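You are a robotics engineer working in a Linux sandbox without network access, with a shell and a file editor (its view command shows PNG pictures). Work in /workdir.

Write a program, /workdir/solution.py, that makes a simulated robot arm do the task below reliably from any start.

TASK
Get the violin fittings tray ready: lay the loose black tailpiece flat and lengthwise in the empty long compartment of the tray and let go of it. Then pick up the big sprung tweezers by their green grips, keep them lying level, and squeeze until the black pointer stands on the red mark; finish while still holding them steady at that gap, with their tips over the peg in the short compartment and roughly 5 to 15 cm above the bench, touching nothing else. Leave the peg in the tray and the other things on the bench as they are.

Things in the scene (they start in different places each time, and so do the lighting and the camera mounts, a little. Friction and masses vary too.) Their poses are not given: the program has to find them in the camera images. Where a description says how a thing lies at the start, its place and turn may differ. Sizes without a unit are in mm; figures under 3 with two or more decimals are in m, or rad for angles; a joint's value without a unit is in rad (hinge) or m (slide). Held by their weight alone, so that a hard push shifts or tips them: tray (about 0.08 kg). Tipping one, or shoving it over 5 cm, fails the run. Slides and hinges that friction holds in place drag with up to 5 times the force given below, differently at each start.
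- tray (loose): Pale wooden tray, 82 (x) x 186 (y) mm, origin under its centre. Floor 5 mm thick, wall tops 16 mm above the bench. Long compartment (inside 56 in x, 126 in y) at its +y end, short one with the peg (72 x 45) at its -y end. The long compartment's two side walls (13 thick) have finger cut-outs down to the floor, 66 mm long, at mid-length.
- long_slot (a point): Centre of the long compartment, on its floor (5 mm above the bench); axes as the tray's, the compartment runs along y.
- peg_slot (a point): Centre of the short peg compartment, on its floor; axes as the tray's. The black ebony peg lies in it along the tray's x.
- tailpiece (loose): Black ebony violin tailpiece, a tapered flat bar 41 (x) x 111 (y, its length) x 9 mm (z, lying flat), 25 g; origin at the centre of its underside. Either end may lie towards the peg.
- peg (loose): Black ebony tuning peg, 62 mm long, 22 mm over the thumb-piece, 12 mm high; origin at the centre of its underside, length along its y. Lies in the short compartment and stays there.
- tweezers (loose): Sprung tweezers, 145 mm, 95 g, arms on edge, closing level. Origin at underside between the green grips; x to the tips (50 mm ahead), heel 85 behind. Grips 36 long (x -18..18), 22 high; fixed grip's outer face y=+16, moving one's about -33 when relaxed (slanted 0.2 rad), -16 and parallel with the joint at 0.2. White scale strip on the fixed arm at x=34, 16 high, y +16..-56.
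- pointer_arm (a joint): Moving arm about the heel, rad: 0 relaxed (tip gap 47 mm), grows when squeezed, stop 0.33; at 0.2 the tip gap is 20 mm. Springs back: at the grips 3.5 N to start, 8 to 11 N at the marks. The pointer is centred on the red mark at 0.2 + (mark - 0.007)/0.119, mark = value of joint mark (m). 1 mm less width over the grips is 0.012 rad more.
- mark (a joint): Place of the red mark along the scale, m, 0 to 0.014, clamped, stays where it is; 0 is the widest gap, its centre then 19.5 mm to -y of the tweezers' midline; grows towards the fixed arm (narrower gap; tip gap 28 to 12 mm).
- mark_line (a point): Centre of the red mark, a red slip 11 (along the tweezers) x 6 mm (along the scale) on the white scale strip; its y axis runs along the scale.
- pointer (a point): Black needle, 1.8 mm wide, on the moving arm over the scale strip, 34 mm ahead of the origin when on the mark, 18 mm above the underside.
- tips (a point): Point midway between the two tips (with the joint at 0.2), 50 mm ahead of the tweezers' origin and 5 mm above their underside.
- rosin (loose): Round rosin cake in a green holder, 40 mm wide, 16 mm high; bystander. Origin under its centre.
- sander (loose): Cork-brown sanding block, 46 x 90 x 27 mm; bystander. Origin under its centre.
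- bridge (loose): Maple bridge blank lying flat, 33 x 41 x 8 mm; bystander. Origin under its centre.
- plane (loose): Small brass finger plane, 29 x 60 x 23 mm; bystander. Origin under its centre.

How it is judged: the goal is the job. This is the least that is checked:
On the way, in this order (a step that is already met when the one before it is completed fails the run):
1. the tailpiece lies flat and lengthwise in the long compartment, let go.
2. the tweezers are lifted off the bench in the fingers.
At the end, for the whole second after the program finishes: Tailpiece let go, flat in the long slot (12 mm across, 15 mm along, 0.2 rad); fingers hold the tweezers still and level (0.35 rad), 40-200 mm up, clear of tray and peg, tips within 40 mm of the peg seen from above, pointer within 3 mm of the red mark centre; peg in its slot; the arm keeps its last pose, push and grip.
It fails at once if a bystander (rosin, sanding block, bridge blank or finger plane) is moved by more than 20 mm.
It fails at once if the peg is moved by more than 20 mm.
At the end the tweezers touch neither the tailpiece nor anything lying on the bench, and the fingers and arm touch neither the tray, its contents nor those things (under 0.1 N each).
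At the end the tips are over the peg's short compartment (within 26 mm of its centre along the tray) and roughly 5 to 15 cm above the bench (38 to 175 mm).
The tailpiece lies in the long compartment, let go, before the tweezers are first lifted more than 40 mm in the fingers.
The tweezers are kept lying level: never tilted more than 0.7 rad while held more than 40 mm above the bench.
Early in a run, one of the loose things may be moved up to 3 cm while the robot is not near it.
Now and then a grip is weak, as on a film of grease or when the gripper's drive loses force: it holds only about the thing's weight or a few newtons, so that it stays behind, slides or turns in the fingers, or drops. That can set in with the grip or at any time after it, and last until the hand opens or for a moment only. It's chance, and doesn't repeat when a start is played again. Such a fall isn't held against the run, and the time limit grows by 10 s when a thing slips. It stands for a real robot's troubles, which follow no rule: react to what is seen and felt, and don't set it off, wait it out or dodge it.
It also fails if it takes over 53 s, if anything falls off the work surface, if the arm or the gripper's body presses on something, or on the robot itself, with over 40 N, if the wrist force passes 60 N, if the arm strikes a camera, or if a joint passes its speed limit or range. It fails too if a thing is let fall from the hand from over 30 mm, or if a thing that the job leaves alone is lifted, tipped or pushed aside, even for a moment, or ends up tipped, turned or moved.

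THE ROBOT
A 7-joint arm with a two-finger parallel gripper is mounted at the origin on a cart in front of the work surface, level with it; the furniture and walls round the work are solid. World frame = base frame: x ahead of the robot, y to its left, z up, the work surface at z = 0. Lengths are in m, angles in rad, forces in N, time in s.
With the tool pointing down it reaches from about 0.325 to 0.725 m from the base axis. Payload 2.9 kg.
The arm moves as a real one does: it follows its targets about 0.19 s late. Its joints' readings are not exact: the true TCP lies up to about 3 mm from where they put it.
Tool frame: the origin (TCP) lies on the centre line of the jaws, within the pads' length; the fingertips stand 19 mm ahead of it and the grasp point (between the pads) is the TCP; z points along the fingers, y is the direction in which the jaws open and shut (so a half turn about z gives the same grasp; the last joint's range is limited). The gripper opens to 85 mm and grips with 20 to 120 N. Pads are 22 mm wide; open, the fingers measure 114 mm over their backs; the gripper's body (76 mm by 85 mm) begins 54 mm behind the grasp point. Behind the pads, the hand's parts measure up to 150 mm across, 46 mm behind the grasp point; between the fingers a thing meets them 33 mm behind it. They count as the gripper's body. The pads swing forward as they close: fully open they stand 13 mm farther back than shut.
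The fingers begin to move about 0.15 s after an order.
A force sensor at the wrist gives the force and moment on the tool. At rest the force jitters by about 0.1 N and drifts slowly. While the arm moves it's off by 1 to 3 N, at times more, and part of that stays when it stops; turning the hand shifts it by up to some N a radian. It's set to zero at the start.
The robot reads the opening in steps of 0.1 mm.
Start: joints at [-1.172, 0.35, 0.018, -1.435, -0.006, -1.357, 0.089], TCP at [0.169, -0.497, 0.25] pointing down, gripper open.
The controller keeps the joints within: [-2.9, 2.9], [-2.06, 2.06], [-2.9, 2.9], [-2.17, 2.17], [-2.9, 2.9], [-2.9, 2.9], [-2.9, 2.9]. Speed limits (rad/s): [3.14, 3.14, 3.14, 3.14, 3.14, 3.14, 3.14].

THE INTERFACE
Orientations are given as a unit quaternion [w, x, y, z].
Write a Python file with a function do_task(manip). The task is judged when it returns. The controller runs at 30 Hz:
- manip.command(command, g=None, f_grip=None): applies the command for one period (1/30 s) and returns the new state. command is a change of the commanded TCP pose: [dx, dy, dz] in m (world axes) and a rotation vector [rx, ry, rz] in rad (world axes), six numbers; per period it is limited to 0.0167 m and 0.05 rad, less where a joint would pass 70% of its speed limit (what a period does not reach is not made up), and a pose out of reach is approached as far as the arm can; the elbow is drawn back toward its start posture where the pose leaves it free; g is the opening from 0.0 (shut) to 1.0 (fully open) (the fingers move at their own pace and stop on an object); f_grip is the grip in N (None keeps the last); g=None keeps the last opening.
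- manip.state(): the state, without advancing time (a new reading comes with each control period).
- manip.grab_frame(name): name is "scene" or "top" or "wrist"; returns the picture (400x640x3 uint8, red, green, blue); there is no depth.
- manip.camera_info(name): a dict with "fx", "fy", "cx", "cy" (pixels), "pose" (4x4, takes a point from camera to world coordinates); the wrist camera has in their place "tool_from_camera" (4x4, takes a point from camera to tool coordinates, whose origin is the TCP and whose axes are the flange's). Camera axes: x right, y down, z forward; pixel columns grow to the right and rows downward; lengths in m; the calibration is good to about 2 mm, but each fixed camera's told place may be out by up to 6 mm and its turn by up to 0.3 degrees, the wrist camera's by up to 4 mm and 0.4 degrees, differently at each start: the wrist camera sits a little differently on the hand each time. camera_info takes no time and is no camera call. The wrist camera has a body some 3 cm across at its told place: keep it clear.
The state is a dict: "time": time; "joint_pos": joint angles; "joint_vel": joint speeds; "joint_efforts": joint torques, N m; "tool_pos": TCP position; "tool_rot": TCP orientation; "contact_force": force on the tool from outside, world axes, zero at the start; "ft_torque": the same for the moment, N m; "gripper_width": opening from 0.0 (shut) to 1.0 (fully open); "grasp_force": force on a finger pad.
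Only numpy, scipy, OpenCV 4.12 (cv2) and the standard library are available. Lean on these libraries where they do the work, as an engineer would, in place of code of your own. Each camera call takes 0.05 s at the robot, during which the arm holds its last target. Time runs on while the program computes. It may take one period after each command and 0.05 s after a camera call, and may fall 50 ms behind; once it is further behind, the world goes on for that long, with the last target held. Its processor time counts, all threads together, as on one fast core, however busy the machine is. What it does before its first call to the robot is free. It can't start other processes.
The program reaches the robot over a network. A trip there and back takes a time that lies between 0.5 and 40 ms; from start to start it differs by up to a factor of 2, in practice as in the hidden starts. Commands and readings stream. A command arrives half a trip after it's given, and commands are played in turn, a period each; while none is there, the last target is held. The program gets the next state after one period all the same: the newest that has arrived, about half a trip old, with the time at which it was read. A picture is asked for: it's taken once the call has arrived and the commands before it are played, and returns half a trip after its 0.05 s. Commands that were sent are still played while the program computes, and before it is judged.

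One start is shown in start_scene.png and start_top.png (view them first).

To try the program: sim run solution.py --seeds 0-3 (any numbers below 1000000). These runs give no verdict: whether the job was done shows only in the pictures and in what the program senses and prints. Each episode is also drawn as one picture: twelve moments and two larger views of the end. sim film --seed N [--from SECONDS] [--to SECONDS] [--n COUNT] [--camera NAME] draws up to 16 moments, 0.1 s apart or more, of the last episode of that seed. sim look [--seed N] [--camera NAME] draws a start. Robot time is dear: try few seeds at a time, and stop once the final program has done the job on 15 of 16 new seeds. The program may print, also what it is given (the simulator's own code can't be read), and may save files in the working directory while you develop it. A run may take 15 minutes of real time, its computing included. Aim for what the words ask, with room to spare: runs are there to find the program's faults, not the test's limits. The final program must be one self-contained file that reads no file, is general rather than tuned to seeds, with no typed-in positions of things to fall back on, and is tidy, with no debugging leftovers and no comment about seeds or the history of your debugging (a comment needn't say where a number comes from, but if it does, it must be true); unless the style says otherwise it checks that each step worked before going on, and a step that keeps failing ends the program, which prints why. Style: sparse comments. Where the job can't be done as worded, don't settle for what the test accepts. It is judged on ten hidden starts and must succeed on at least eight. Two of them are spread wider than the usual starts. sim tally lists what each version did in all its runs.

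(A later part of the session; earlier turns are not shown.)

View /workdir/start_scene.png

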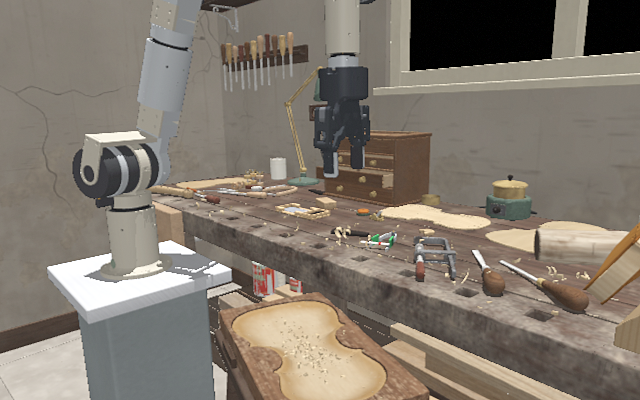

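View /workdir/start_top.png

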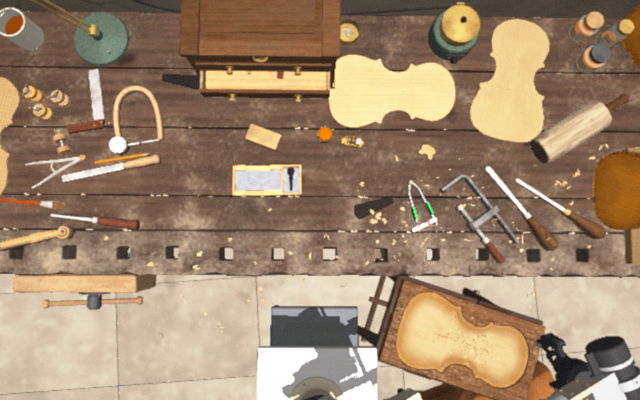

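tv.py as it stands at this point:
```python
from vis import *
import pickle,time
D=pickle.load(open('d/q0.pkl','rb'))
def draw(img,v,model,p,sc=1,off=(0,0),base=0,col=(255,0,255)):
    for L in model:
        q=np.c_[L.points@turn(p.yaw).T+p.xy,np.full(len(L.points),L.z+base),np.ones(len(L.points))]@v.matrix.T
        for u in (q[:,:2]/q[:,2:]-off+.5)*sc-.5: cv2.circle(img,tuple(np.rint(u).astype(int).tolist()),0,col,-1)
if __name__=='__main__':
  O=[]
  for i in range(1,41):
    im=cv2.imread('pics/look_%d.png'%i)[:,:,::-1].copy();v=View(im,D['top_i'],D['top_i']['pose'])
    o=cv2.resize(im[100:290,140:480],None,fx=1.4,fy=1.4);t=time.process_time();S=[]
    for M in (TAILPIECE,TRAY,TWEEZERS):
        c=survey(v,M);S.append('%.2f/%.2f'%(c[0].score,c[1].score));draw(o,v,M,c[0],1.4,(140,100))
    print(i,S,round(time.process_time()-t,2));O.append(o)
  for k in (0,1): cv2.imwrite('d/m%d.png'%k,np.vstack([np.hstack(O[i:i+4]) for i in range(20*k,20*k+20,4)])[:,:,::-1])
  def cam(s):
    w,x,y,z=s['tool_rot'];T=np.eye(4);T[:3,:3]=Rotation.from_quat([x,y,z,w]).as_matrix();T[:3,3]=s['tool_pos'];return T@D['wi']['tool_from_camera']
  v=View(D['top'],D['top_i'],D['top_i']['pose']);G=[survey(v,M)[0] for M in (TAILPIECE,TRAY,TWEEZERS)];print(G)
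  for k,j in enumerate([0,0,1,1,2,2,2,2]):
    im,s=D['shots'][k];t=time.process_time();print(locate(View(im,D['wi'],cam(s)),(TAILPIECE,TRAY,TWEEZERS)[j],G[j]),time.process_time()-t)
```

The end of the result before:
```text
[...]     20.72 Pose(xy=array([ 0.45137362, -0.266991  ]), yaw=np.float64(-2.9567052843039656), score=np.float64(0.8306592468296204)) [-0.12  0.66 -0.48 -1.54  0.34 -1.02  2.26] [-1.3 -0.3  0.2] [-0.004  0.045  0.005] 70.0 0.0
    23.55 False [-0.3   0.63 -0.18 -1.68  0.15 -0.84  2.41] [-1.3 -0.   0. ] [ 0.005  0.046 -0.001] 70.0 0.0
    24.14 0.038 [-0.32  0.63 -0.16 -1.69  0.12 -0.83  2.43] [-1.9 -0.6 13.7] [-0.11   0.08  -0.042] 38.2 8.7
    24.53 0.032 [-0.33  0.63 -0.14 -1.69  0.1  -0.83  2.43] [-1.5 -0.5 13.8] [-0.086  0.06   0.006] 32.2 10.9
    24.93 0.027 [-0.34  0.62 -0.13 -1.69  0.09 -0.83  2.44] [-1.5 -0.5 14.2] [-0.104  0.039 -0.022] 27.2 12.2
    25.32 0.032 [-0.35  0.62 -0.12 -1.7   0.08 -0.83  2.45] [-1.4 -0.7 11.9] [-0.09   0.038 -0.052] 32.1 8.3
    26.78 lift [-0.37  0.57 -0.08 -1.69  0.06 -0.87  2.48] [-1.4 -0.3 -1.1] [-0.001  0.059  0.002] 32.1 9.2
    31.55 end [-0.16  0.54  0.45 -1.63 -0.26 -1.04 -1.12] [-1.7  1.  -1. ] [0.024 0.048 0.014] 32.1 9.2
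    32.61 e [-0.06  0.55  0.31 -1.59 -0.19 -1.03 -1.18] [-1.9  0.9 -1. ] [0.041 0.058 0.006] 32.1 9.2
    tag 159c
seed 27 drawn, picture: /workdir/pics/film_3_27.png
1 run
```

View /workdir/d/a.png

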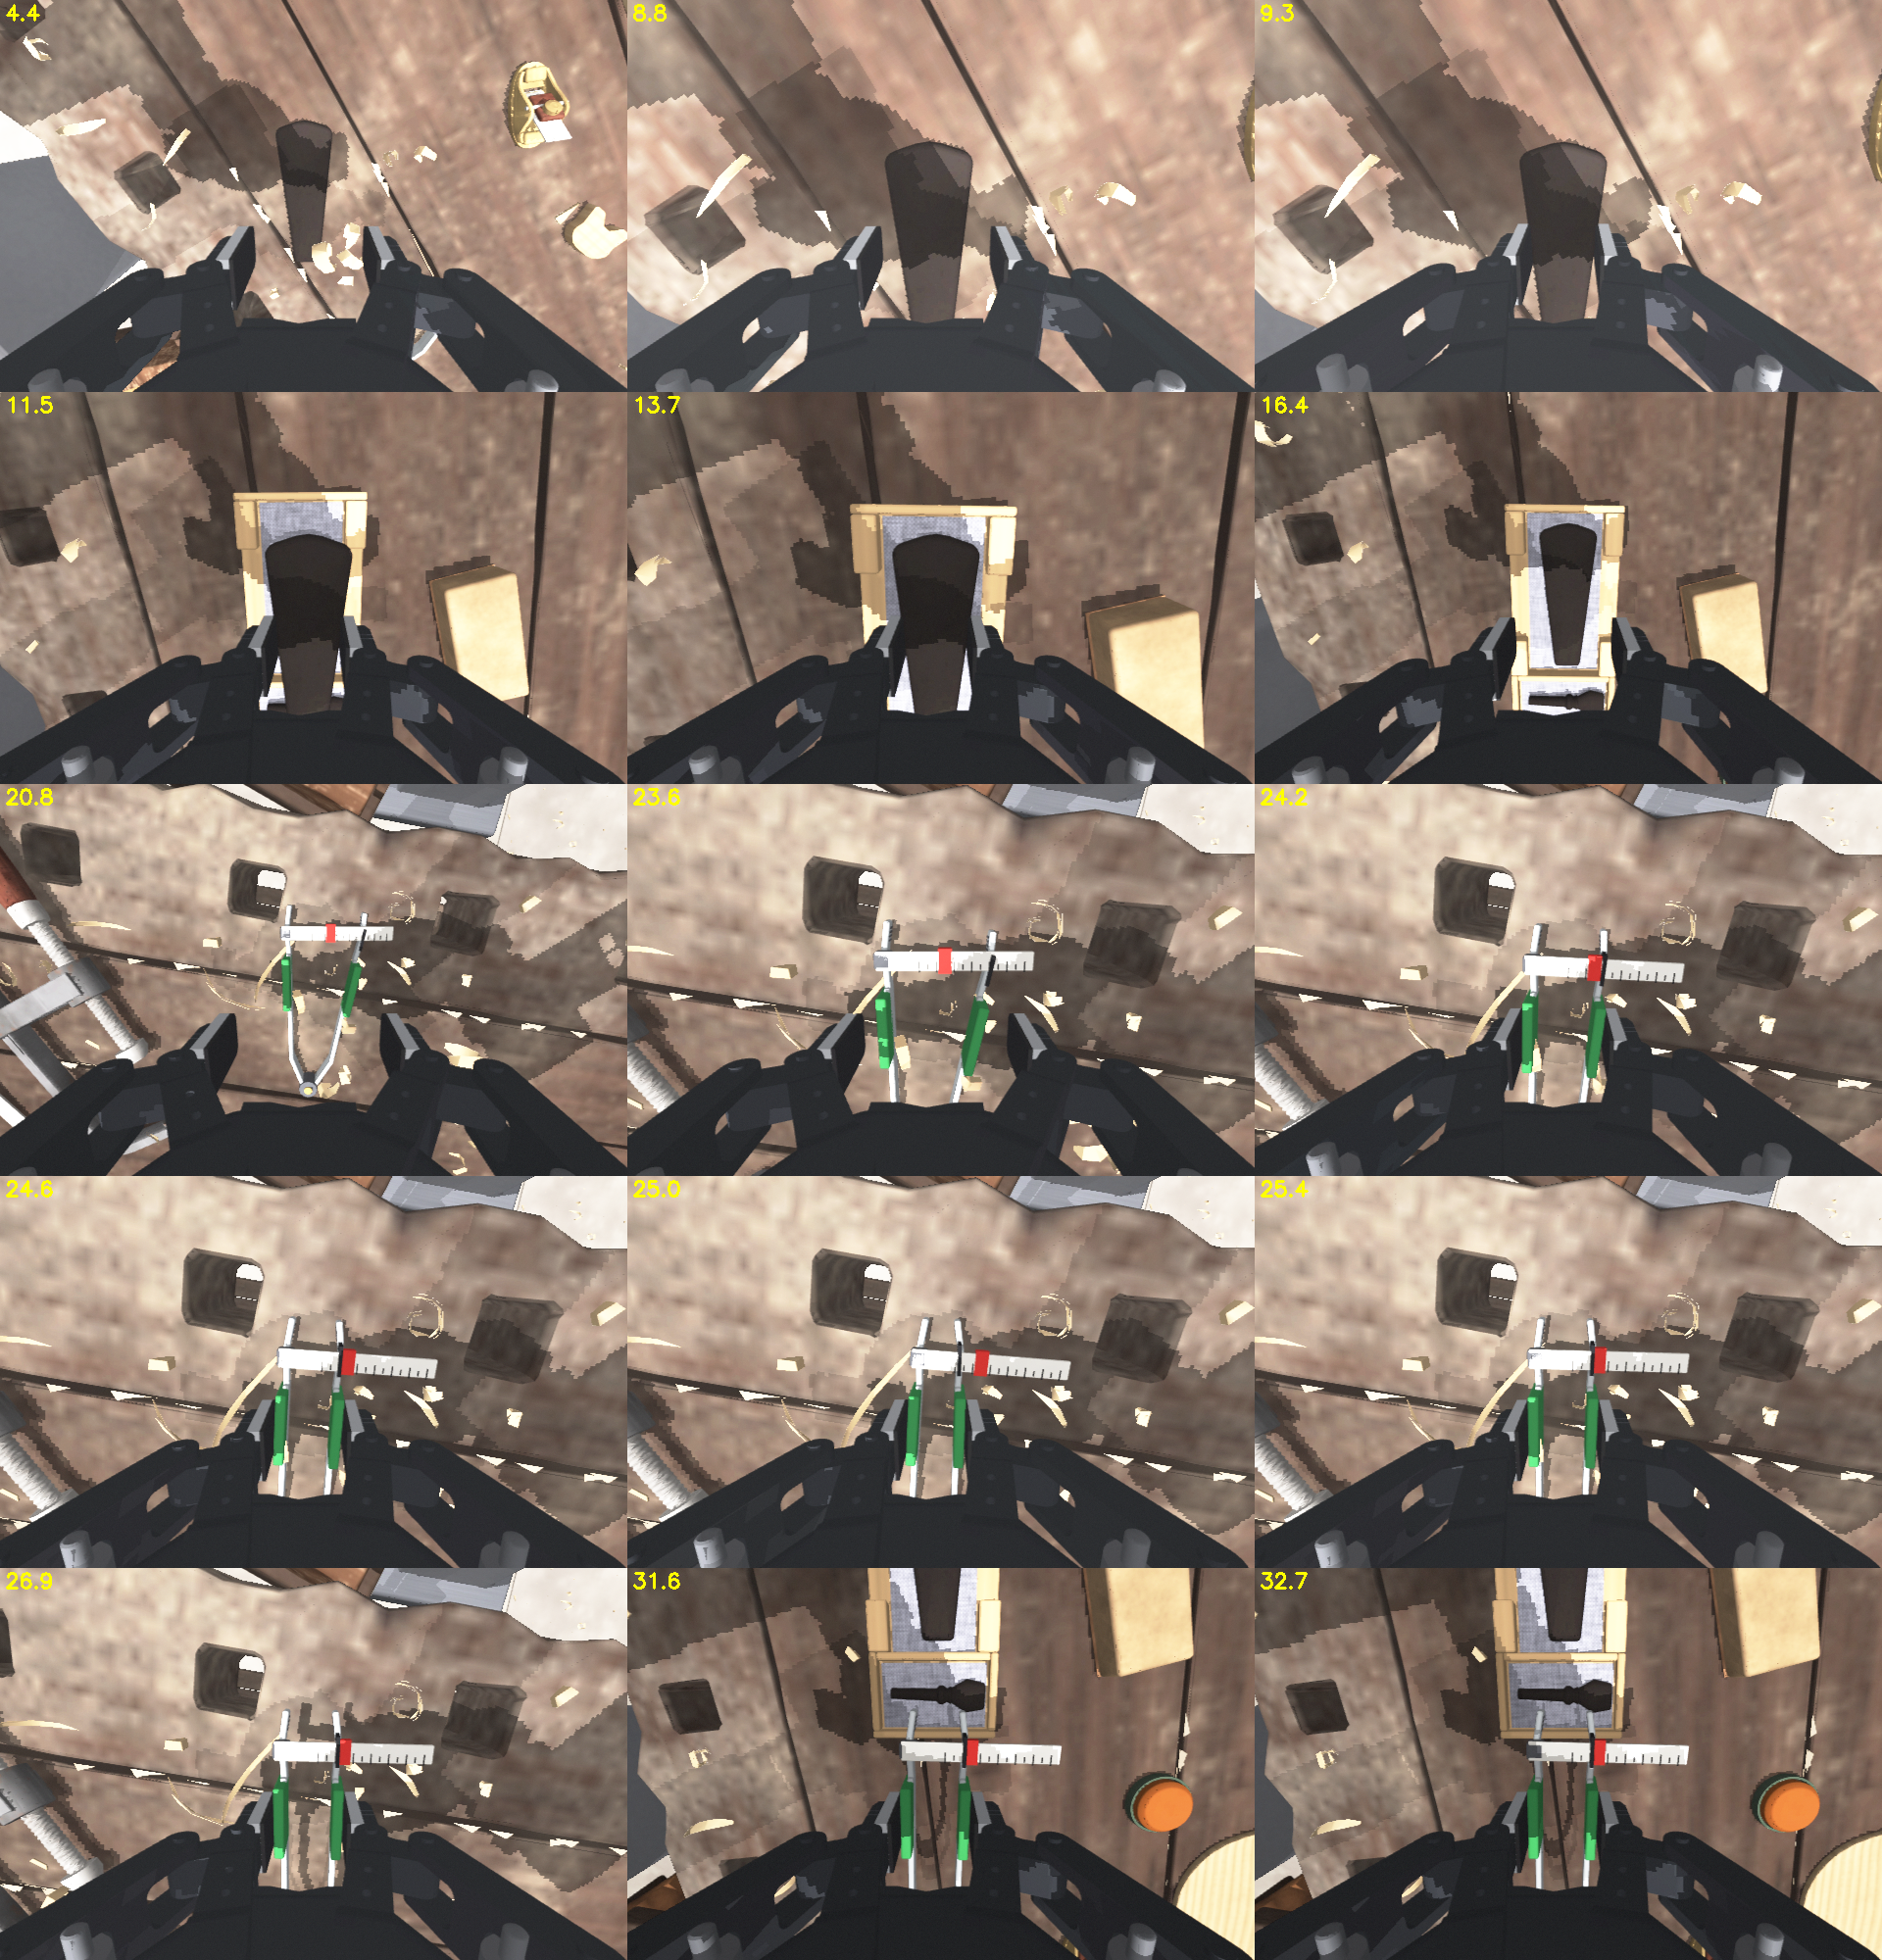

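```bash
cd /workdir; python3 -c "
import pickle,cv2,numpy as np
L=pickle.load(open('d/r_159c.pkl','rb'))
for c,g,f,s in L['log']:
    if 3.4<s['time']<7.0 or 20<s['time']<23.2: print('%.2f'%s['time'],(np.array(c)[[0,1,2,5]]*1e3).round(1),(s['tool_pos']*1e3).round(1),s['contact_force'].round(1))
I=[cv2.resize(s[1][150:230,260:460],None,fx=4,fy=4,interpolation=cv2.INTER_NEAREST) for s in L['shots'][8:16]]
cv2.imwrite('d/a.png',np.vstack([np.hstack(I[i:i+2]) for i in range(0,8,2)])[:,:,::-1])
print(L['shots'][1][3])
"
```

View /workdir/d/a.png

```text
3.42 [0. 0. 0. 0.] [ 498.4 -111.9  100.9] [-1.3  1.4 -0.4]
3.46 [0. 0. 0. 0.] [ 497.8 -112.2  100.3] [-1.3  0.1 -0.2]
3.49 [0. 0. 0. 0.] [ 497.5 -111.1   99.8] [-1.4  1.3  0.2]
3.52 [0. 0. 0. 0.] [ 497.5 -109.8   99.4] [-1.7  0.9 -0.2]
3.56 [0. 0. 0. 0.] [ 497.7 -108.8   99.3] [-1.7  1.3 -0.2]
3.59 [0. 0. 0. 0.] [ 498.2 -107.9   99.4] [-1.2  1.1 -0.4]
3.62 [0. 0. 0. 0.] [ 498.8 -107.1   99.6] [-1.4  1.1 -0.4]
3.66 [0. 0. 0. 0.] [ 499.3 -106.4   99.7] [-1.3  1.2 -0.1]
3.69 [0. 0. 0. 0.] [ 499.7 -105.8   99.8] [-1.5  0.8  0.1]
3.73 [0. 0. 0. 0.] [ 500.  -105.2   99.9] [-1.4  0.9 -0. ]
3.76 [0. 0. 0. 0.] [ 500.3 -104.7  100. ] [-1.2  1.   0. ]
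3.79 [0. 0. 0. 0.] [ 500.6 -104.3  100.1] [-1.2  1.1 -0.1]
3.83 [0. 0. 0. 0.] [ 500.8 -103.9  100.1] [-1.1  1.   0. ]
3.86 [0. 0. 0. 0.] [ 501.  -103.6  100.2] [-1.2  1.2 -0.1]
3.89 [0. 0. 0. 0.] [ 501.2 -103.3  100.2] [-1.4  1.4  0.1]
3.92 [0. 0. 0. 0.] [ 501.3 -103.2  100.3] [-1.4  1.7  0. ]
3.96 [0. 0. 0. 0.] [ 501.3 -103.5  100.3] [-1.3  1.6 -0.1]
3.99 [0. 0. 0. 0.] [ 501.3 -104.   100.3] [-1.3  1.3 -0. ]
4.03 [0. 0. 0. 0.] [ 501.2 -104.3  100.4] [-1.1  1.3 -0.1]
4.06 [0. 0. 0. 0.] [ 501.2 -104.6  100.4] [-1.4  1.2 -0. ]
4.09 [0. 0. 0. 0.] [ 501.2 -104.8  100.4] [-1.3  1.3  0. ]
4.12 [0. 0. 0. 0.] [ 501.2 -105.   100.4] [-1.1  1.3  0.1]
4.16 [0. 0. 0. 0.] [ 501.2 -105.1  100.4] [-1.1  1.2 -0.2]
4.19 [0. 0. 0. 0.] [ 501.2 -105.2  100.4] [-1.2  1.1 -0.1]
4.22 [0. 0. 0. 0.] [ 501.2 -105.4  100.4] [-1.4  1.4  0.1]
4.26 [0. 0. 0. 0.] [ 501.2 -105.5  100.5] [-1.3  1.2  0.1]
4.29 [0. 0. 0. 0.] [ 501.2 -105.6  100.5] [-1.4  1.1  0. ]
4.33 [0. 0. 0. 0.] [ 501.2 -105.6  100.5] [-1.3  1.1  0.1]
4.42 [ 0.   0.  -0.2  0. ] [ 501.2 -105.7  100.5] [-1.1  1.3 -0.1]
4.45 [ 0.   0.1 -0.8  0.1] [ 501.2 -105.7  100.5] [-1.3  1.4  0.1]
4.48 [ 0.   0.2 -1.9  0.2] [ 501.2 -105.7  100.5] [-1.2  1.2 -0. ]
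4.52 [ 0.1  0.3 -3.3  0.3] [ 501.3 -105.7  100.4] [-1.2  1.4  0.3]
4.55 [ 0.1  0.5 -4.7  0.4] [ 501.4 -105.7  100. ] [-1.4  1.2  0.6]
4.58 [ 0.1  0.6 -5.8  0.5] [ 501.5 -105.7   99.2] [-1.4  1.6  0.8]
4.62 [ 0.1  0.6 -6.4  0.6] [ 502.  -105.6   97.9] [-1.3  1.6  0.4]
4.65 [ 0.2  0.6 -6.6  0.6] [ 503.  -105.5   96. ] [-1.4  1.   0.7]
4.68 [ 0.2  0.6 -6.6  0.6] [ 504.3 -105.4   93.4] [-1.   0.8  0.6]
4.72 [ 0.2  0.6 -6.6  0.6] [ 505.6 -105.    89.8] [-0.5  0.6  0.4]
4.75 [ 0.2  0.6 -6.6  0.6] [ 506.3 -104.4   85. ] [-0.3  0.5 -0.3]
4.78 [ 0.1  0.6 -6.4  0.6] [ 506.3 -103.7   79.6] [-1.2  1.  -0. ]
4.82 [ 0.1  0.6 -5.8  0.5] [ 506.2 -102.9   73.8] [-1.4  1.4  0.6]
4.85 [ 0.1  0.5 -4.7  0.4] [ 506.3 -102.1   67.8] [-1.7  1.6  0.7]
4.88 [ 0.1  0.3 -3.3  0.3] [ 506.3 -101.3   61.8] [-1.3  1.6  1. ]
4.92 [ 0.   0.2 -1.9  0.2] [ 506.4 -100.4   55.8] [-1.   1.2  0.7]
4.95 [ 0.   0.1 -0.8  0.1] [506.4 -99.4  50.2] [-1.1  1.3 -0.3]
4.98 [ 0.   0.  -0.2  0. ] [506.5 -98.4  45.2] [-1.2  1.4 -0.6]
5.02 [0. 0. 0. 0.] [506.6 -97.2  41. ] [-0.9  1.  -0.3]
5.05 [0. 0. 0. 0.] [506.8 -96.4  37.6] [-0.7  0.2 -0.2]
5.08 [0. 0. 0. 0.] [506.3 -96.2  35.1] [-1.3  1.4 -0.4]
5.12 [0. 0. 0. 0.] [506.  -96.1  33.2] [-1.3  1.1 -0.1]
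5.15 [0. 0. 0. 0.] [505.6 -96.1  31.9] [-1.2  1.2 -0. ]
5.18 [0. 0. 0. 0.] [505.4 -96.3  30.9] [-1.2  1.2  0.2]
5.22 [0. 0. 0. 0.] [505.2 -96.7  30.3] [-1.   1.6 -0. ]
5.25 [0. 0. 0. 0.] [505.  -97.4  29.8] [-0.9  1.4  0.2]
5.28 [0. 0. 0. 0.] [504.7 -98.   29.5] [-1.   1.5  0.1]
5.32 [0. 0. 0. 0.] [504.4 -98.3  29.2] [-0.9  1.4 -0.2]
5.35 [0. 0. 0. 0.] [504.  -98.4  28.9] [-1.   1.1 -0.1]
5.38 [0. 0. 0. 0.] [503.6 -98.5  28.6] [-1.1  1.2  0.2]
5.42 [0. 0. 0. 0.] [503.2 -98.5  28.4] [-1.1  1.1 -0.1]
5.45 [0. 0. 0. 0.] [502.9 -98.5  28.2] [-1.3  1.4 -0.1]
5.48 [0. 0. 0. 0.] [502.5 -98.5  28. ] [-1.3  1.2 -0.1]
5.52 [0. 0. 0. 0.] [502.2 -98.4  27.7] [-1.1  1.1 -0.2]
5.55 [0. 0. 0. 0.] [501.8 -98.4  27.5] [-1.3  1.1  0. ]
5.58 [0. 0. 0. 0.] [501.5 -98.4  27.4] [-1.2  1.2  0.2]
5.62 [0. 0. 0. 0.] [501.2 -98.4  27.2] [-1.   1.3  0. ]
5.65 [0. 0. 0. 0.] [500.9 -98.3  27. ] [-1.   1.3  0.1]
5.68 [0. 0. 0. 0.] [500.6 -98.3  26.9] [-1.1  1.3 -0.2]
5.72 [0. 0. 0. 0.] [500.5 -98.4  26.9] [-1.5  1.4  0. ]
5.75 [0. 0. 0. 0.] [500.8 -98.4  27.1] [-1.3  1.4  0.1]
5.78 [ 0.1 -0.   0.  -0. ] [501.1 -98.5  27.2] [-1.1  1.2  0.1]
5.82 [ 0.2 -0.   0.1 -0.1] [501.4 -98.5  27.3] [-1.1  1.   0.2]
5.85 [ 0.5 -0.   0.2 -0.1] [501.6 -98.5  27.5] [-1.   1.2  0.1]
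5.88 [ 0.6 -0.1  0.3 -0.1] [501.9 -98.5  27.6] [-1.1  1.3  0.2]
5.92 [ 0.5 -0.   0.2 -0.1] [502.1 -98.6  27.7] [-1.3  1.3 -0.1]
5.95 [ 0.2 -0.   0.1 -0.1] [502.4 -98.6  27.8] [-1.   1.2  0.2]
5.98 [ 0.1 -0.   0.  -0. ] [502.8 -98.7  28. ] [-1.2  1.4  0.1]
6.02 [0. 0. 0. 0.] [503.2 -98.7  28.2] [-1.   1.4 -0.1]
6.05 [0. 0. 0. 0.] [503.5 -98.7  28.4] [-1.1  1.  -0.2]
6.08 [0. 0. 0. 0.] [503.8 -98.8  28.5] [-1.1  1.3  0. ]
6.12 [0. 0. 0. 0.] [504.  -98.8  28.6] [-1.1  1.2  0.1]
6.15 [0. 0. 0. 0.] [504.2 -98.8  28.7] [-1.2  1.3  0.1]
6.18 [0. 0. 0. 0.] [504.4 -98.8  28.8] [-1.2  0.9  0. ]
6.22 [0. 0. 0. 0.] [504.5 -98.8  28.8] [-1.4  1.3 -0.1]
6.25 [0. 0. 0. 0.] [504.7 -98.9  28.8] [-1.   1.1  0. ]
6.28 [0. 0. 0. 0.] [504.8 -98.8  28.9] [-1.3  1.2  0.1]
6.32 [0. 0. 0. 0.] [504.8 -98.8  28.9] [-1.2  1.2  0. ]
6.35 [0. 0. 0. 0.] [504.9 -98.9  28.9] [-1.2  1.2  0. ]
6.38 [-0.1  0.  -0.   0. ] [504.9 -98.9  28.9] [-1.3  1.2  0.1]
6.42 [-0.2  0.  -0.1  0.1] [504.9 -98.9  28.9] [-1.2  1.3  0. ]
6.45 [-0.4  0.1 -0.2  0.1] [504.9 -98.9  28.9] [-1.2  1.3 -0.1]
6.48 [-0.6  0.1 -0.3  0.2] [504.9 -98.9  28.9] [-1.2  1.3  0.1]
6.52 [-0.4  0.1 -0.2  0.1] [504.9 -98.9  28.9] [-1.1  1.3  0. ]
6.55 [-0.2  0.  -0.1  0.1] [504.7 -98.8  28.8] [-1.4  1.5 -0.1]
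6.58 [-0.1  0.  -0.   0. ] [504.5 -98.8  28.7] [-1.4  1.2 -0.1]
6.62 [0. 0. 0. 0.] [504.3 -98.8  28.6] [-1.4  1.4 -0. ]
6.65 [0. 0. 0. 0.] [504.1 -98.8  28.5] [-1.4  1.3 -0. ]
6.68 [0. 0. 0. 0.] [503.9 -98.7  28.4] [-1.4  1.2 -0.1]
6.72 [0. 0. 0. 0.] [503.7 -98.7  28.3] [-1.3  1.2 -0.1]
6.75 [0. 0. 0. 0.] [503.5 -98.7  28.2] [-1.5  1.  -0.1]
6.78 [0. 0. 0. 0.] [503.3 -98.7  28.1] [-1.3  1.1 -0.1]
6.82 [0. 0. 0. 0.] [503.1 -98.6  28. ] [-1.5  1.3 -0.3]
6.85 [0. 0. 0. 0.] [503.1 -98.6  28. ] [-1.3  1.2 -0.2]
6.88 [0. 0. 0. 0.] [503.2 -98.7  28.1] [-1.1  1.2 -0.1]
6.92 [ 0.   0.  -0.7  0. ] [503.3 -98.7  28.1] [-1.2  1.3 -0.1]
6.95 [ 0.   0.  -0.7  0. ] [503.3 -98.7  28.1] [-1.1  1.4 -0.1]
6.98 [ 0.   0.  -0.7  0. ] [503.3 -98.7  28. ] [-1.2  1.3  0.1]
20.02 [-0.4 -0.5 -0.  -6.1] [ 471.2 -252.9   92.4] [-1.  -0.6  0.2]
20.05 [-0.2 -0.2 -0.  -2.4] [ 468.7 -256.2   91.9] [-1.1 -0.8 -0.1]
20.08 [-0.  -0.  -0.  -0.5] [ 466.3 -259.3   91.4] [-1.4  0.   0.2]
20.12 [0. 0. 0. 0.] [ 463.9 -262.3   90.8] [-1.4 -0.4 -0.2]
20.15 [0. 0. 0. 0.] [ 461.8 -265.1   90.4] [-2.7 -3.   0.5]
20.18 [0. 0. 0. 0.] [ 460.6 -266.2   89.8] [-2.4 -1.1 -0. ]
20.22 [0. 0. 0. 0.] [ 460.2 -266.4   89.1] [-1.2 -0.1 -0.2]
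20.25 [0. 0. 0. 0.] [ 459.7 -266.7   88.5] [-1.2 -0.1 -0.1]
20.28 [0. 0. 0. 0.] [ 459.1 -266.9   88. ] [-1.3 -0.4 -0. ]
20.32 [0. 0. 0. 0.] [ 458.5 -266.9   87.6] [-1.2 -0.6 -0.3]
20.35 [0. 0. 0. 0.] [ 458.2 -266.7   87.1] [-1.5 -0.3 -0.2]
20.38 [0. 0. 0. 0.] [ 457.9 -266.4   86.8] [-1.5 -0.1 -0.3]
20.42 [0. 0. 0. 0.] [ 457.8 -266.1   86.5] [-1.4 -0.1 -0.3]
20.45 [0. 0. 0. 0.] [ 457.6 -265.9   86.3] [-1.2  0.  -0.4]
20.48 [0. 0. 0. 0.] [ 457.5 -265.7   86.1] [-1.2 -0.1 -0.3]
20.52 [0. 0. 0. 0.] [ 457.4 -265.5   86. ] [-1.1 -0.2 -0.2]
20.55 [0. 0. 0. 0.] [ 457.4 -265.3   85.9] [-1.2 -0.2 -0.3]
20.58 [0. 0. 0. 0.] [ 457.3 -265.2   85.7] [-1.4 -0.3 -0.1]
20.62 [0. 0. 0. 0.] [ 457.3 -265.    85.7] [-1.1 -0.2  0.1]
20.65 [0. 0. 0. 0.] [ 457.3 -264.9   85.6] [-1.1 -0.2  0. ]
20.68 [0. 0. 0. 0.] [ 457.2 -264.9   85.6] [-1.2 -0.1  0.1]
20.72 [0. 0. 0. 0.] [ 457.2 -264.8   85.5] [-1.3 -0.3  0.2]
20.82 [-0.1  0.1 -0.5 -0. ] [ 457.1 -264.8   85.5] [-1.3 -0.3  0.1]
20.85 [-0.3  0.4 -2.  -0.2] [ 457.1 -264.8   85.5] [-1.6 -0.4  0.1]
20.88 [-0.6  0.8 -3.9 -0.3] [ 457.1 -264.8   85.4] [-1.3 -0.4  0.2]
20.92 [-0.8  1.1 -5.4 -0.4] [ 457.1 -264.8   85.1] [-1.3 -0.5  0.6]
20.95 [-0.9  1.2 -5.9 -0.5] [ 457.1 -264.7   84.3] [-1.4 -0.5  0.6]
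20.98 [-0.9  1.2 -5.9 -0.5] [ 456.9 -264.5   82.6] [-1.5 -0.9  1.1]
21.02 [-0.8  1.1 -5.4 -0.4] [ 456.6 -263.9   80.1] [-1.3 -1.   0.3]
21.05 [-0.6  0.8 -3.9 -0.3] [ 456.2 -263.2   77.4] [-1.6 -0.2  0.1]
21.08 [-0.3  0.4 -2.  -0.2] [ 455.9 -262.4   74.4] [-1.7  0.1 -0.1]
21.12 [-0.1  0.1 -0.5 -0. ] [ 455.5 -261.6   71. ] [-1.  -0.6  0.2]
21.15 [0. 0. 0. 0.] [ 454.9 -260.7   67.3] [-1.5 -0.7 -0.6]
21.18 [0. 0. 0. 0.] [ 454.3 -259.8   63.8] [-1.  -0.1 -0.3]
21.22 [0. 0. 0. 0.] [ 453.7 -259.1   60.9] [-1.9 -0.4 -0.4]
21.25 [0. 0. 0. 0.] [ 453.3 -258.6   58.5] [-2.  -0.5 -0. ]
21.28 [0. 0. 0. 0.] [ 453.  -258.3   56.6] [-1.6 -0.3  0.2]
21.32 [0. 0. 0. 0.] [ 452.7 -258.1   55.1] [-1.9 -0.5 -0.3]
21.35 [0. 0. 0. 0.] [ 452.5 -258.    54. ] [-1.5 -0.6 -0.3]
21.38 [0. 0. 0. 0.] [ 452.3 -258.    53. ] [-1.4 -0.4  0. ]
21.42 [0. 0. 0. 0.] [ 452.1 -258.    52. ] [-1.6 -0.3 -0.3]
21.45 [0. 0. 0. 0.] [ 451.8 -257.9   51.2] [-1.6 -0.2 -0.3]
21.48 [0. 0. 0. 0.] [ 451.6 -257.8   50.3] [-1.5 -0.3  0.2]
21.52 [0. 0. 0. 0.] [ 451.3 -257.8   49.6] [-1.2 -0.2 -0. ]
21.55 [0. 0. 0. 0.] [ 451.  -257.7   48.8] [-0.9 -0.1 -0.1]
21.58 [0. 0. 0. 0.] [ 450.8 -257.7   48.1] [-1.1 -0.2  0.1]
21.62 [0. 0. 0. 0.] [ 450.6 -257.6   47.4] [-1.3 -0.3 -0.4]
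21.65 [0. 0. 0. 0.] [ 450.4 -257.5   47.1] [-1.2  0.1 -0.4]
21.68 [0. 0. 0. 0.] [ 450.4 -257.5   47.2] [-1.  -0.2 -0.2]
21.72 [0. 0. 0. 0.] [ 450.5 -257.6   47.4] [-1.1  0.  -0. ]
21.75 [ 0.  -0.   0.1 -0. ] [ 450.7 -257.6   47.6] [-1.2 -0.  -0.2]
21.78 [ 0.1 -0.   0.3 -0.1] [ 450.8 -257.7   47.9] [-0.9 -0.2 -0.1]
21.82 [ 0.3 -0.   0.6 -0.3] [ 450.9 -257.7   48.2] [-1.1 -0.  -0.1]
21.85 [ 0.3 -0.   0.7 -0.3] [ 451.  -257.7   48.5] [-1.  -0.2 -0.3]
21.88 [ 0.3 -0.   0.6 -0.3] [ 451.1 -257.7   48.8] [-1.1 -0.2 -0.3]
21.92 [ 0.1 -0.   0.3 -0.1] [ 451.3 -257.7   49.3] [-1.1 -0.3 -0.3]
21.95 [ 0.  -0.   0.1 -0. ] [ 451.5 -257.8   49.8] [-1.5 -0.4 -0.3]
21.98 [0. 0. 0. 0.] [ 451.7 -257.8   50.3] [-1.5 -0.4 -0.1]
22.02 [0. 0. 0. 0.] [ 451.9 -257.9   50.9] [-1.3 -0.5 -0.2]
22.05 [0. 0. 0. 0.] [ 452.1 -257.9   51.3] [-1.3 -0.4  0.2]
22.08 [0. 0. 0. 0.] [ 452.3 -257.9   51.6] [-1.3 -0.2  0.1]
22.12 [0. 0. 0. 0.] [ 452.3 -257.9   51.8] [-1.4 -0.1  0.1]
22.15 [0. 0. 0. 0.] [ 452.4 -257.9   52. ] [-1.4 -0.1  0.2]
22.18 [0. 0. 0. 0.] [ 452.4 -257.9   52.1] [-1.4 -0.3 -0.3]
22.22 [0. 0. 0. 0.] [ 452.5 -257.9   52.2] [-1.2 -0.3 -0.1]
22.25 [0. 0. 0. 0.] [ 452.5 -257.9   52.3] [-1.3 -0.3  0. ]
22.28 [-0.   0.  -0.1 -0. ] [ 452.5 -257.9   52.3] [-1.1 -0.2  0.1]
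22.32 [-0.1  0.  -0.3 -0. ] [ 452.5 -257.9   52.3] [-1.3 -0.3  0. ]
22.35 [-0.2  0.  -0.5 -0. ] [ 452.5 -257.9   52.3] [-1.3 -0.3  0.1]
22.38 [-0.2  0.  -0.6 -0. ] [ 452.5 -257.9   52.3] [-1.2 -0.3  0.2]
22.42 [-0.2  0.  -0.5 -0. ] [ 452.5 -257.9   52.2] [-1.3 -0.4 -0. ]
22.45 [-0.1  0.  -0.3 -0. ] [ 452.5 -257.9   52.1] [-1.4 -0.5 -0. ]
22.48 [-0.   0.  -0.1 -0. ] [ 452.3 -257.9   51.8] [-1.5 -0.1  0. ]
22.52 [0. 0. 0. 0.] [ 452.2 -257.9   51.4] [-1.4 -0.4 -0.2]
22.55 [0. 0. 0. 0.] [ 452.1 -257.8   51.1] [-1.7 -0.5 -0.2]
22.58 [0. 0. 0. 0.] [ 452.  -257.8   50.8] [-1.5 -0.4 -0.4]
22.62 [0. 0. 0. 0.] [ 451.9 -257.8   50.6] [-1.4 -0.1 -0.2]
22.65 [0. 0. 0. 0.] [ 451.8 -257.8   50.5] [-1.3 -0.1 -0.2]
22.68 [0. 0. 0. 0.] [ 451.8 -257.8   50.4] [-1.4 -0.3 -0.2]
22.72 [0. 0. 0. 0.] [ 451.8 -257.8   50.3] [-1.5 -0.2 -0.3]
22.75 [0. 0. 0. 0.] [ 451.8 -257.8   50.3] [-1.5 -0.2 -0.1]
22.78 [ 0.   0.  -1.7  0. ] [ 451.8 -257.8   50.2] [-1.4 -0.2 -0.1]
22.82 [ 0.   0.  -1.7  0. ] [ 451.8 -257.8   50.2] [-1.5 -0.2 -0.1]
22.85 [ 0.   0.  -1.7  0. ] [ 451.9 -257.9   50.1] [-1.4 -0.2 -0. ]
22.88 [ 0.   0.  -1.7  0. ] [ 451.9 -257.9   49.6] [-1.2 -0.3 -0.1]
22.92 [ 0.   0.  -1.7  0. ] [ 451.9 -257.9   48.9] [-1.4 -0.3 -0.3]
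22.95 [ 0.   0.  -1.7  0. ] [ 452.  -257.9   48.3] [-1.4 -0.2 -0.6]
22.98 [ 0.   0.  -1.7  0. ] [ 452.2 -257.9   47.7] [-1.6 -0.3 -0.4]
23.02 [ 0.   0.  -1.7  0. ] [ 452.4 -258.    47. ] [-1.3 -0.1 -0.6]
23.05 [ 0.   0.  -1.7  0. ] [ 452.6 -258.    46.3] [-1.5 -0.2 -0.4]
23.08 [ 0.   0.  -1.7  0. ] [ 452.9 -258.2   45.5] [-1.4 -0.1  0.7]
23.12 [ 0.   0.  -1.7  0. ] [ 453.1 -258.3   44.1] [-1.2 -0.2  0.6]
23.15 [ 0.   0.  -1.7  0. ] [ 453.  -258.2   42.4] [-1.2 -0.4  0.1]
23.18 [ 0.   0.  -1.7  0. ] [ 452.8 -258.2   40.5] [-1.1 -0.1 -0. ]
{'fx': 308.0998755861733, 'fy': 308.0998755861733, 'cx': 324.77961075388555, 'cy': 193.5542010958249, 'tool_from_camera': array([[-8.31988100e-04, -9.65500522e-01, -2.60399788e-01,
         6.53979650e-02],
       [ 9.99999607e-01, -8.83156643e-04,  7.94947910e-05,
         7.34381444e-03],
       [-3.06726065e-04, -2.60399619e-01,  9.65500877e-01,
        -1.23975762e-01],
       [ 0.00000000e+00,  0.00000000e+00,  0.00000000e+00,
         1.00000000e+00]])}
```

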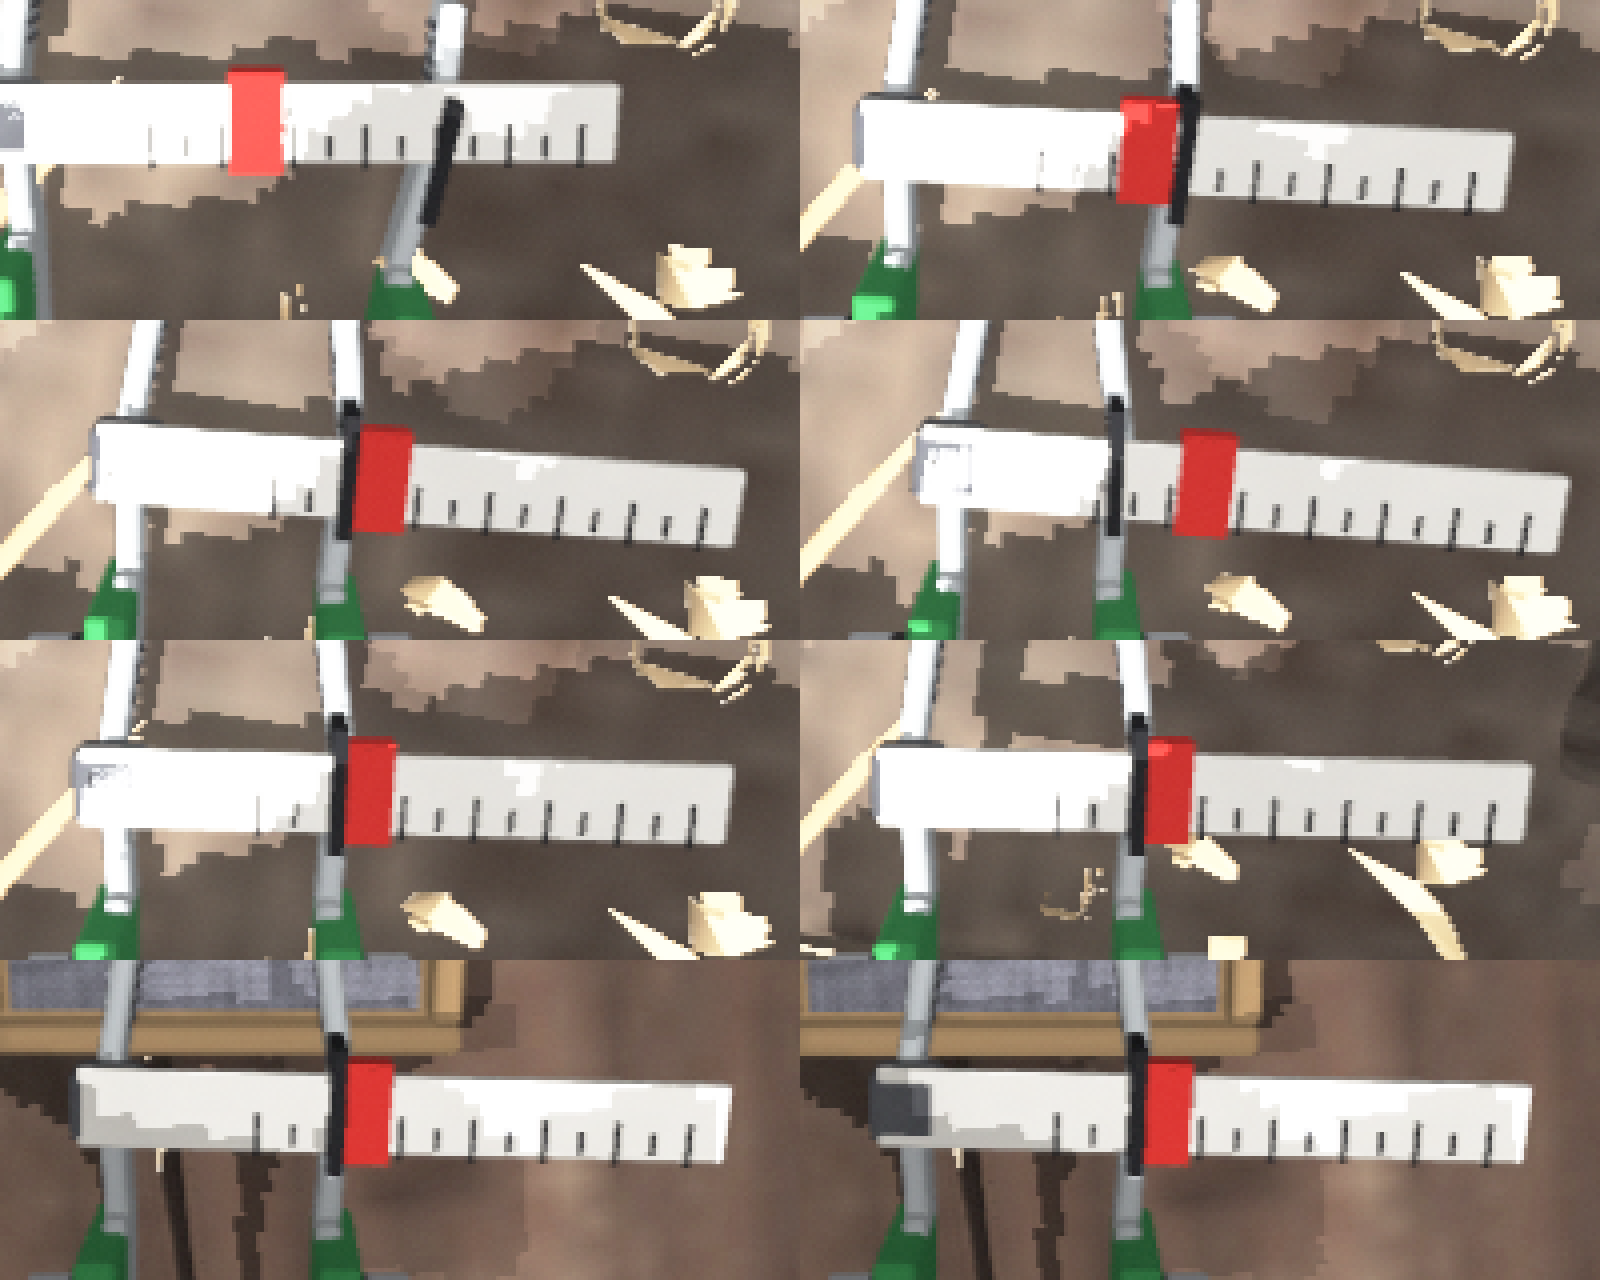

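```bash
cd /workdir; cat > tv2.py <<'E'
from tv import *
L=pickle.load(open('d/r_159c.pkl','rb'))
print(L['shots'][0][2]['tool_pos'],L['shots'][0][2]['tool_rot'])
for c,g,f,s in L['log'][:4]: print(s['time'],s['tool_pos'],s['tool_rot'])
for c,g,f,s in D['log'][:1]: pass
def samp(v,p,pts):
    q=np.c_[pts@turn(p.yaw).T+p.xy,np.full(len(pts),.006),np.ones(len(pts))]@v.matrix.T
    return cv2.remap(v.image,(q[:,:2]/q[:,2:]).astype(np.float32)[None],None,cv2.INTER_LINEAR)[0].astype(float)
ins=np.array([(x,y*(15.6-.1*x-4)) for x in range(-48,50,6) for y in (-1,0,1)])*MM
ring=TAILPIECE[0].points-TAILPIECE[0].normals*.012
for i in range(1,41):
    im=cv2.imread('pics/look_%d.png'%i)[:,:,::-1].copy();v=View(im,D['top_i'],D['top_i']['pose']);o=''
    for p in survey(v,TAILPIECE):
        a=samp(v,p,ins);b=samp(v,p,ring);m=np.median(a,0)
        o+='| %.2f (%.2f %.2f) rel %.2f ring %.2f chroma %.2f '%(p.score,*p.xy,m[0]/np.median(im[120:260,150:450,0]),m[0]/np.median(b[:,0]),m[2]/m[0])
    print(i,o)
E
python3 tv2.py
```

```text
[ 0.17089395 -0.49667883  0.24979489] [-0.00266556  0.81252464 -0.58291759  0.00192079]
0.9917 [ 0.17089929 -0.49672621  0.2498581 ] [-0.00261097  0.81252057 -0.58292331  0.0019825 ]
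1.025 [ 0.1709058  -0.49671981  0.249861  ] [-0.00262619  0.81252233 -0.58292076  0.00198841]
1.0583 [ 0.17090569 -0.4967386   0.24987217] [-0.00259468  0.81252503 -0.58291705  0.00201307]
1.0917 [ 0.17091073 -0.49671583  0.24985414] [-0.00261887  0.81253446 -0.58290389  0.0019836 ]
Traceback (most recent call last):
  File "/workdir/tv2.py", line 5, in <module>
    for c,g,f,s in D['log'][:1]: pass
        ^^^^^^^
ValueError: not enough values to unpack (expected 4, got 3)
```

```bash
cd /workdir; sed -i '/^for c,g,f,s in D/d' tv2.py; python3 tv2.py | tail -40; python3 -c "
import pickle,numpy as np
from scipy.spatial.transform import Rotation as R
L=pickle.load(open('d/r_159c.pkl','rb'));D=pickle.load(open('d/q0.pkl','rb'))
for p,y,s in D['log'][55:95:3]: print(((s['tool_pos']-p)*1e3).round(1))
print(D['log'][0][2]['joint_pos'],L['log'][0][3]['joint_pos'])"
```

```text
1 | 0.91 (0.62 0.00) rel 0.48 ring 0.50 chroma 0.74 | 0.78 (0.32 -0.42) rel 0.69 ring 0.48 chroma 0.52 | 0.66 (0.34 -0.19) rel 0.77 ring 0.64 chroma 0.59 
2 | 0.80 (0.51 -0.13) rel 0.50 ring 0.49 chroma 0.76 | 0.75 (0.31 -0.43) rel 0.80 ring 0.56 chroma 0.49 | 0.64 (0.34 -0.20) rel 0.85 ring 0.70 chroma 0.57 
3 | 0.90 (0.46 -0.15) rel 0.50 ring 0.45 chroma 0.80 | 0.77 (0.31 -0.44) rel 0.67 ring 0.48 chroma 0.57 | 0.65 (0.33 -0.21) rel 0.80 ring 0.66 chroma 0.63 
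4 | 0.85 (0.53 0.01) rel 0.46 ring 0.50 chroma 0.75 | 0.65 (0.30 -0.20) rel 0.64 ring 0.62 chroma 0.62 | 0.56 (0.31 -0.29) rel 0.92 ring 0.65 chroma 0.53 
5 | 0.88 (0.43 -0.15) rel 0.47 ring 0.42 chroma 0.73 | 0.68 (0.32 -0.20) rel 0.61 ring 0.60 chroma 0.65 | 0.66 (0.31 -0.41) rel 0.57 ring 0.52 chroma 0.60 
6 | 0.91 (0.44 -0.10) rel 0.56 ring 0.51 chroma 0.76 | 0.67 (0.57 0.31) rel 0.92 ring 0.86 chroma 0.66 | 0.59 (0.32 -0.32) rel 0.92 ring 0.66 chroma 0.57 
7 | 0.93 (0.47 -0.04) rel 0.48 ring 0.42 chroma 0.77 | 0.79 (0.32 -0.40) rel 0.58 ring 0.46 chroma 0.54 | 0.70 (0.33 -0.18) rel 0.70 ring 0.64 chroma 0.61 
8 | 0.89 (0.49 -0.18) rel 0.48 ring 0.41 chroma 0.69 | 0.67 (0.32 -0.20) rel 0.62 ring 0.61 chroma 0.65 | 0.64 (0.31 -0.40) rel 0.57 ring 0.50 chroma 0.66 
9 | 0.84 (0.45 -0.19) rel 0.47 ring 0.43 chroma 0.79 | 0.67 (0.32 -0.21) rel 0.69 ring 0.64 chroma 0.58 | 0.63 (0.45 -0.43) rel 0.79 ring 0.68 chroma 0.79 
10 | 0.85 (0.59 0.12) rel 0.58 ring 0.59 chroma 0.71 | 0.72 (0.31 -0.41) rel 0.86 ring 0.60 chroma 0.55 | 0.63 (0.33 -0.18) rel 0.86 ring 0.69 chroma 0.62 
11 | 0.90 (0.63 -0.07) rel 0.48 ring 0.49 chroma 0.78 | 0.59 (0.51 0.21) rel 1.11 ring 0.63 chroma 0.81 | 0.56 (0.69 0.12) rel 0.68 ring 0.72 chroma 0.63 
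12 | 0.90 (0.58 0.01) rel 0.48 ring 0.50 chroma 0.77 | 0.64 (0.32 -0.18) rel 0.71 ring 0.64 chroma 0.61 | 0.62 (0.50 0.37) rel 1.33 ring 1.04 chroma 0.73 
13 | 0.87 (0.61 0.02) rel 0.56 ring 0.61 chroma 0.74 | 0.77 (0.32 -0.45) rel 0.72 ring 0.52 chroma 0.59 | 0.62 (0.34 -0.21) rel 0.84 ring 0.71 chroma 0.64 
14 | 0.89 (0.58 0.06) rel 0.49 ring 0.50 chroma 0.76 | 0.72 (0.35 0.02) rel 0.70 ring 0.47 chroma 0.73 | 0.68 (0.31 -0.21) rel 0.79 ring 0.64 chroma 0.60 
15 | 0.88 (0.61 -0.07) rel 0.56 ring 0.56 chroma 0.68 | 0.62 (0.32 -0.21) rel 0.68 ring 0.68 chroma 0.64 | 0.60 (0.46 -0.43) rel 0.82 ring 0.73 chroma 0.77 
16 | 0.89 (0.51 -0.02) rel 0.47 ring 0.46 chroma 0.75 | 0.66 (0.31 -0.42) rel 0.59 ring 0.49 chroma 0.61 | 0.65 (0.33 -0.20) rel 0.69 ring 0.64 chroma 0.63 
17 | 0.77 (0.57 -0.13) rel 0.56 ring 0.56 chroma 0.68 | 0.75 (0.32 -0.43) rel 0.73 ring 0.57 chroma 0.57 | 0.65 (0.33 -0.21) rel 0.77 ring 0.70 chroma 0.62 
18 | 0.90 (0.44 -0.06) rel 0.51 ring 0.44 chroma 0.75 | 0.66 (0.32 -0.21) rel 0.77 ring 0.66 chroma 0.64 | 0.56 (0.31 -0.38) rel 1.02 ring 0.60 chroma 0.49 
19 | 0.91 (0.48 -0.06) rel 0.56 ring 0.48 chroma 0.76 | 0.67 (0.31 -0.41) rel 0.69 ring 0.50 chroma 0.56 | 0.64 (0.32 -0.20) rel 0.80 ring 0.68 chroma 0.65 
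20 | 0.78 (0.44 -0.17) rel 0.68 ring 0.58 chroma 0.75 | 0.77 (0.31 -0.41) rel 0.70 ring 0.49 chroma 0.61 | 0.69 (0.38 -0.05) rel 0.70 ring 0.40 chroma 0.77 
21 | 0.86 (0.64 -0.18) rel 0.56 ring 0.56 chroma 0.71 | 0.64 (0.30 -0.18) rel 0.71 ring 0.64 chroma 0.67 | 0.61 (0.43 -0.40) rel 0.76 ring 0.68 chroma 0.82 
22 | 0.81 (0.50 -0.11) rel 0.48 ring 0.44 chroma 0.75 | 0.65 (0.47 0.23) rel 0.98 ring 0.81 chroma 0.64 | 0.65 (0.47 0.17) rel 0.96 ring 0.81 chroma 0.62 
23 | 0.85 (0.60 0.00) rel 0.48 ring 0.50 chroma 0.76 | 0.69 (0.50 0.26) rel 0.96 ring 0.76 chroma 0.63 | 0.59 (0.31 -0.34) rel 0.97 ring 0.54 chroma 0.52 
24 | 0.78 (0.31 -0.44) rel 0.49 ring 0.45 chroma 0.56 | 0.71 (0.50 -0.18) rel 0.59 ring 0.56 chroma 0.73 | 0.66 (0.33 -0.21) rel 0.61 ring 0.61 chroma 0.58 
25 | 0.79 (0.53 -0.22) rel 0.55 ring 0.54 chroma 0.72 | 0.68 (0.73 0.17) rel 0.70 ring 0.73 chroma 0.61 | 0.61 (0.33 -0.18) rel 0.86 ring 0.73 chroma 0.62 
26 | 0.88 (0.55 -0.02) rel 0.52 ring 0.53 chroma 0.78 | 0.64 (0.30 -0.33) rel 1.00 ring 0.62 chroma 0.59 | 0.62 (0.31 -0.19) rel 0.80 ring 0.71 chroma 0.64 
27 | 0.89 (0.52 -0.07) rel 0.48 ring 0.43 chroma 0.77 | 0.67 (0.31 -0.39) rel 0.67 ring 0.52 chroma 0.55 | 0.65 (0.33 -0.17) rel 0.75 ring 0.66 chroma 0.62 
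28 | 0.91 (0.56 -0.05) rel 0.48 ring 0.47 chroma 0.79 | 0.67 (0.32 -0.19) rel 0.74 ring 0.65 chroma 0.61 | 0.66 (0.31 -0.40) rel 0.75 ring 0.57 chroma 0.57 
29 | 0.87 (0.46 -0.02) rel 0.50 ring 0.48 chroma 0.77 | 0.65 (0.30 -0.20) rel 0.77 ring 0.63 chroma 0.63 | 0.54 (0.55 -0.24) rel 0.82 ring 0.77 chroma 0.65 
30 | 0.78 (0.60 -0.19) rel 0.48 ring 0.51 chroma 0.82 | 0.69 (0.46 -0.42) rel 0.67 ring 0.56 chroma 0.86 | 0.68 (0.57 0.27) rel 0.89 ring 0.79 chroma 0.69 
31 | 0.90 (0.59 -0.07) rel 0.49 ring 0.47 chroma 0.78 | 0.68 (0.32 -0.18) rel 0.69 ring 0.63 chroma 0.64 | 0.66 (0.46 -0.40) rel 0.67 ring 0.57 chroma 0.79 
32 | 0.87 (0.58 -0.11) rel 0.47 ring 0.48 chroma 0.81 | 0.66 (0.32 -0.19) rel 0.62 ring 0.60 chroma 0.62 | 0.66 (0.33 0.45) rel 0.94 ring 0.69 chroma 0.81 
33 | 0.91 (0.47 0.03) rel 0.47 ring 0.47 chroma 0.81 | 0.67 (0.46 0.24) rel 0.93 ring 0.76 chroma 0.71 | 0.62 (0.43 -0.43) rel 0.78 ring 0.66 chroma 0.84 
34 | 0.81 (0.56 -0.14) rel 0.57 ring 0.61 chroma 0.68 | 0.75 (0.32 -0.43) rel 0.67 ring 0.56 chroma 0.62 | 0.61 (0.34 -0.20) rel 0.76 ring 0.71 chroma 0.66 
35 | 0.72 (0.56 -0.15) rel 0.57 ring 0.62 chroma 0.70 | 0.62 (0.31 -0.19) rel 0.78 ring 0.70 chroma 0.68 | 0.58 (0.31 -0.32) rel 1.02 ring 0.65 chroma 0.59 
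36 | 0.89 (0.44 -0.06) rel 0.54 ring 0.46 chroma 0.72 | 0.63 (0.31 -0.21) rel 0.70 ring 0.67 chroma 0.66 | 0.60 (0.44 -0.44) rel 0.83 ring 0.74 chroma 0.71 
37 | 0.87 (0.45 -0.18) rel 0.48 ring 0.43 chroma 0.77 | 0.66 (0.31 -0.20) rel 0.70 ring 0.64 chroma 0.60 | 0.54 (0.31 -0.28) rel 1.02 ring 0.66 chroma 0.51 
38 | 0.89 (0.50 -0.01) rel 0.52 ring 0.55 chroma 0.76 | 0.62 (0.30 -0.21) rel 0.73 ring 0.69 chroma 0.66 | 0.62 (0.47 0.32) rel 1.23 ring 0.96 chroma 0.71 
39 | 0.77 (0.31 -0.45) rel 0.59 ring 0.50 chroma 0.58 | 0.74 (0.45 -0.16) rel 0.46 ring 0.45 chroma 0.78 | 0.70 (0.50 0.24) rel 0.93 ring 0.75 chroma 0.66 
40 | 0.89 (0.43 -0.25) rel 0.54 ring 0.46 chroma 0.77 | 0.71 (0.56 0.26) rel 0.90 ring 0.80 chroma 0.67 | 0.64 (0.30 -0.21) rel 0.80 ring 0.70 chroma 0.64 
[-27.7 -15.4  10.5]
[-18.   -8.    7.5]
[-8.9 -1.4  4.8]
[-3.7  2.   3.1]
[-2.3 -0.   2.2]
[-2.2 -1.2  1.4]
[-2.3 -1.8  1. ]
[-2.5 -2.   2.4]
[-2.8 -1.4 10.6]
[-2.1 -1.3 21. ]
[ 0.3 -1.6 27.9]
[-0.5 -1.  26.2]
[-1.2 -0.6 18.7]
[-1.7 -0.4  8.6]
[-1.17534078e+00  3.49752356e-01  2.23219802e-02 -1.43469036e+00
 -1.08833899e-03 -1.35656118e+00  9.05397014e-02] [-1.17536947e+00  3.49710479e-01  2.23108636e-02 -1.43461089e+00
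 -1.15861017e-03 -1.35658394e+00  9.05108723e-02]
```

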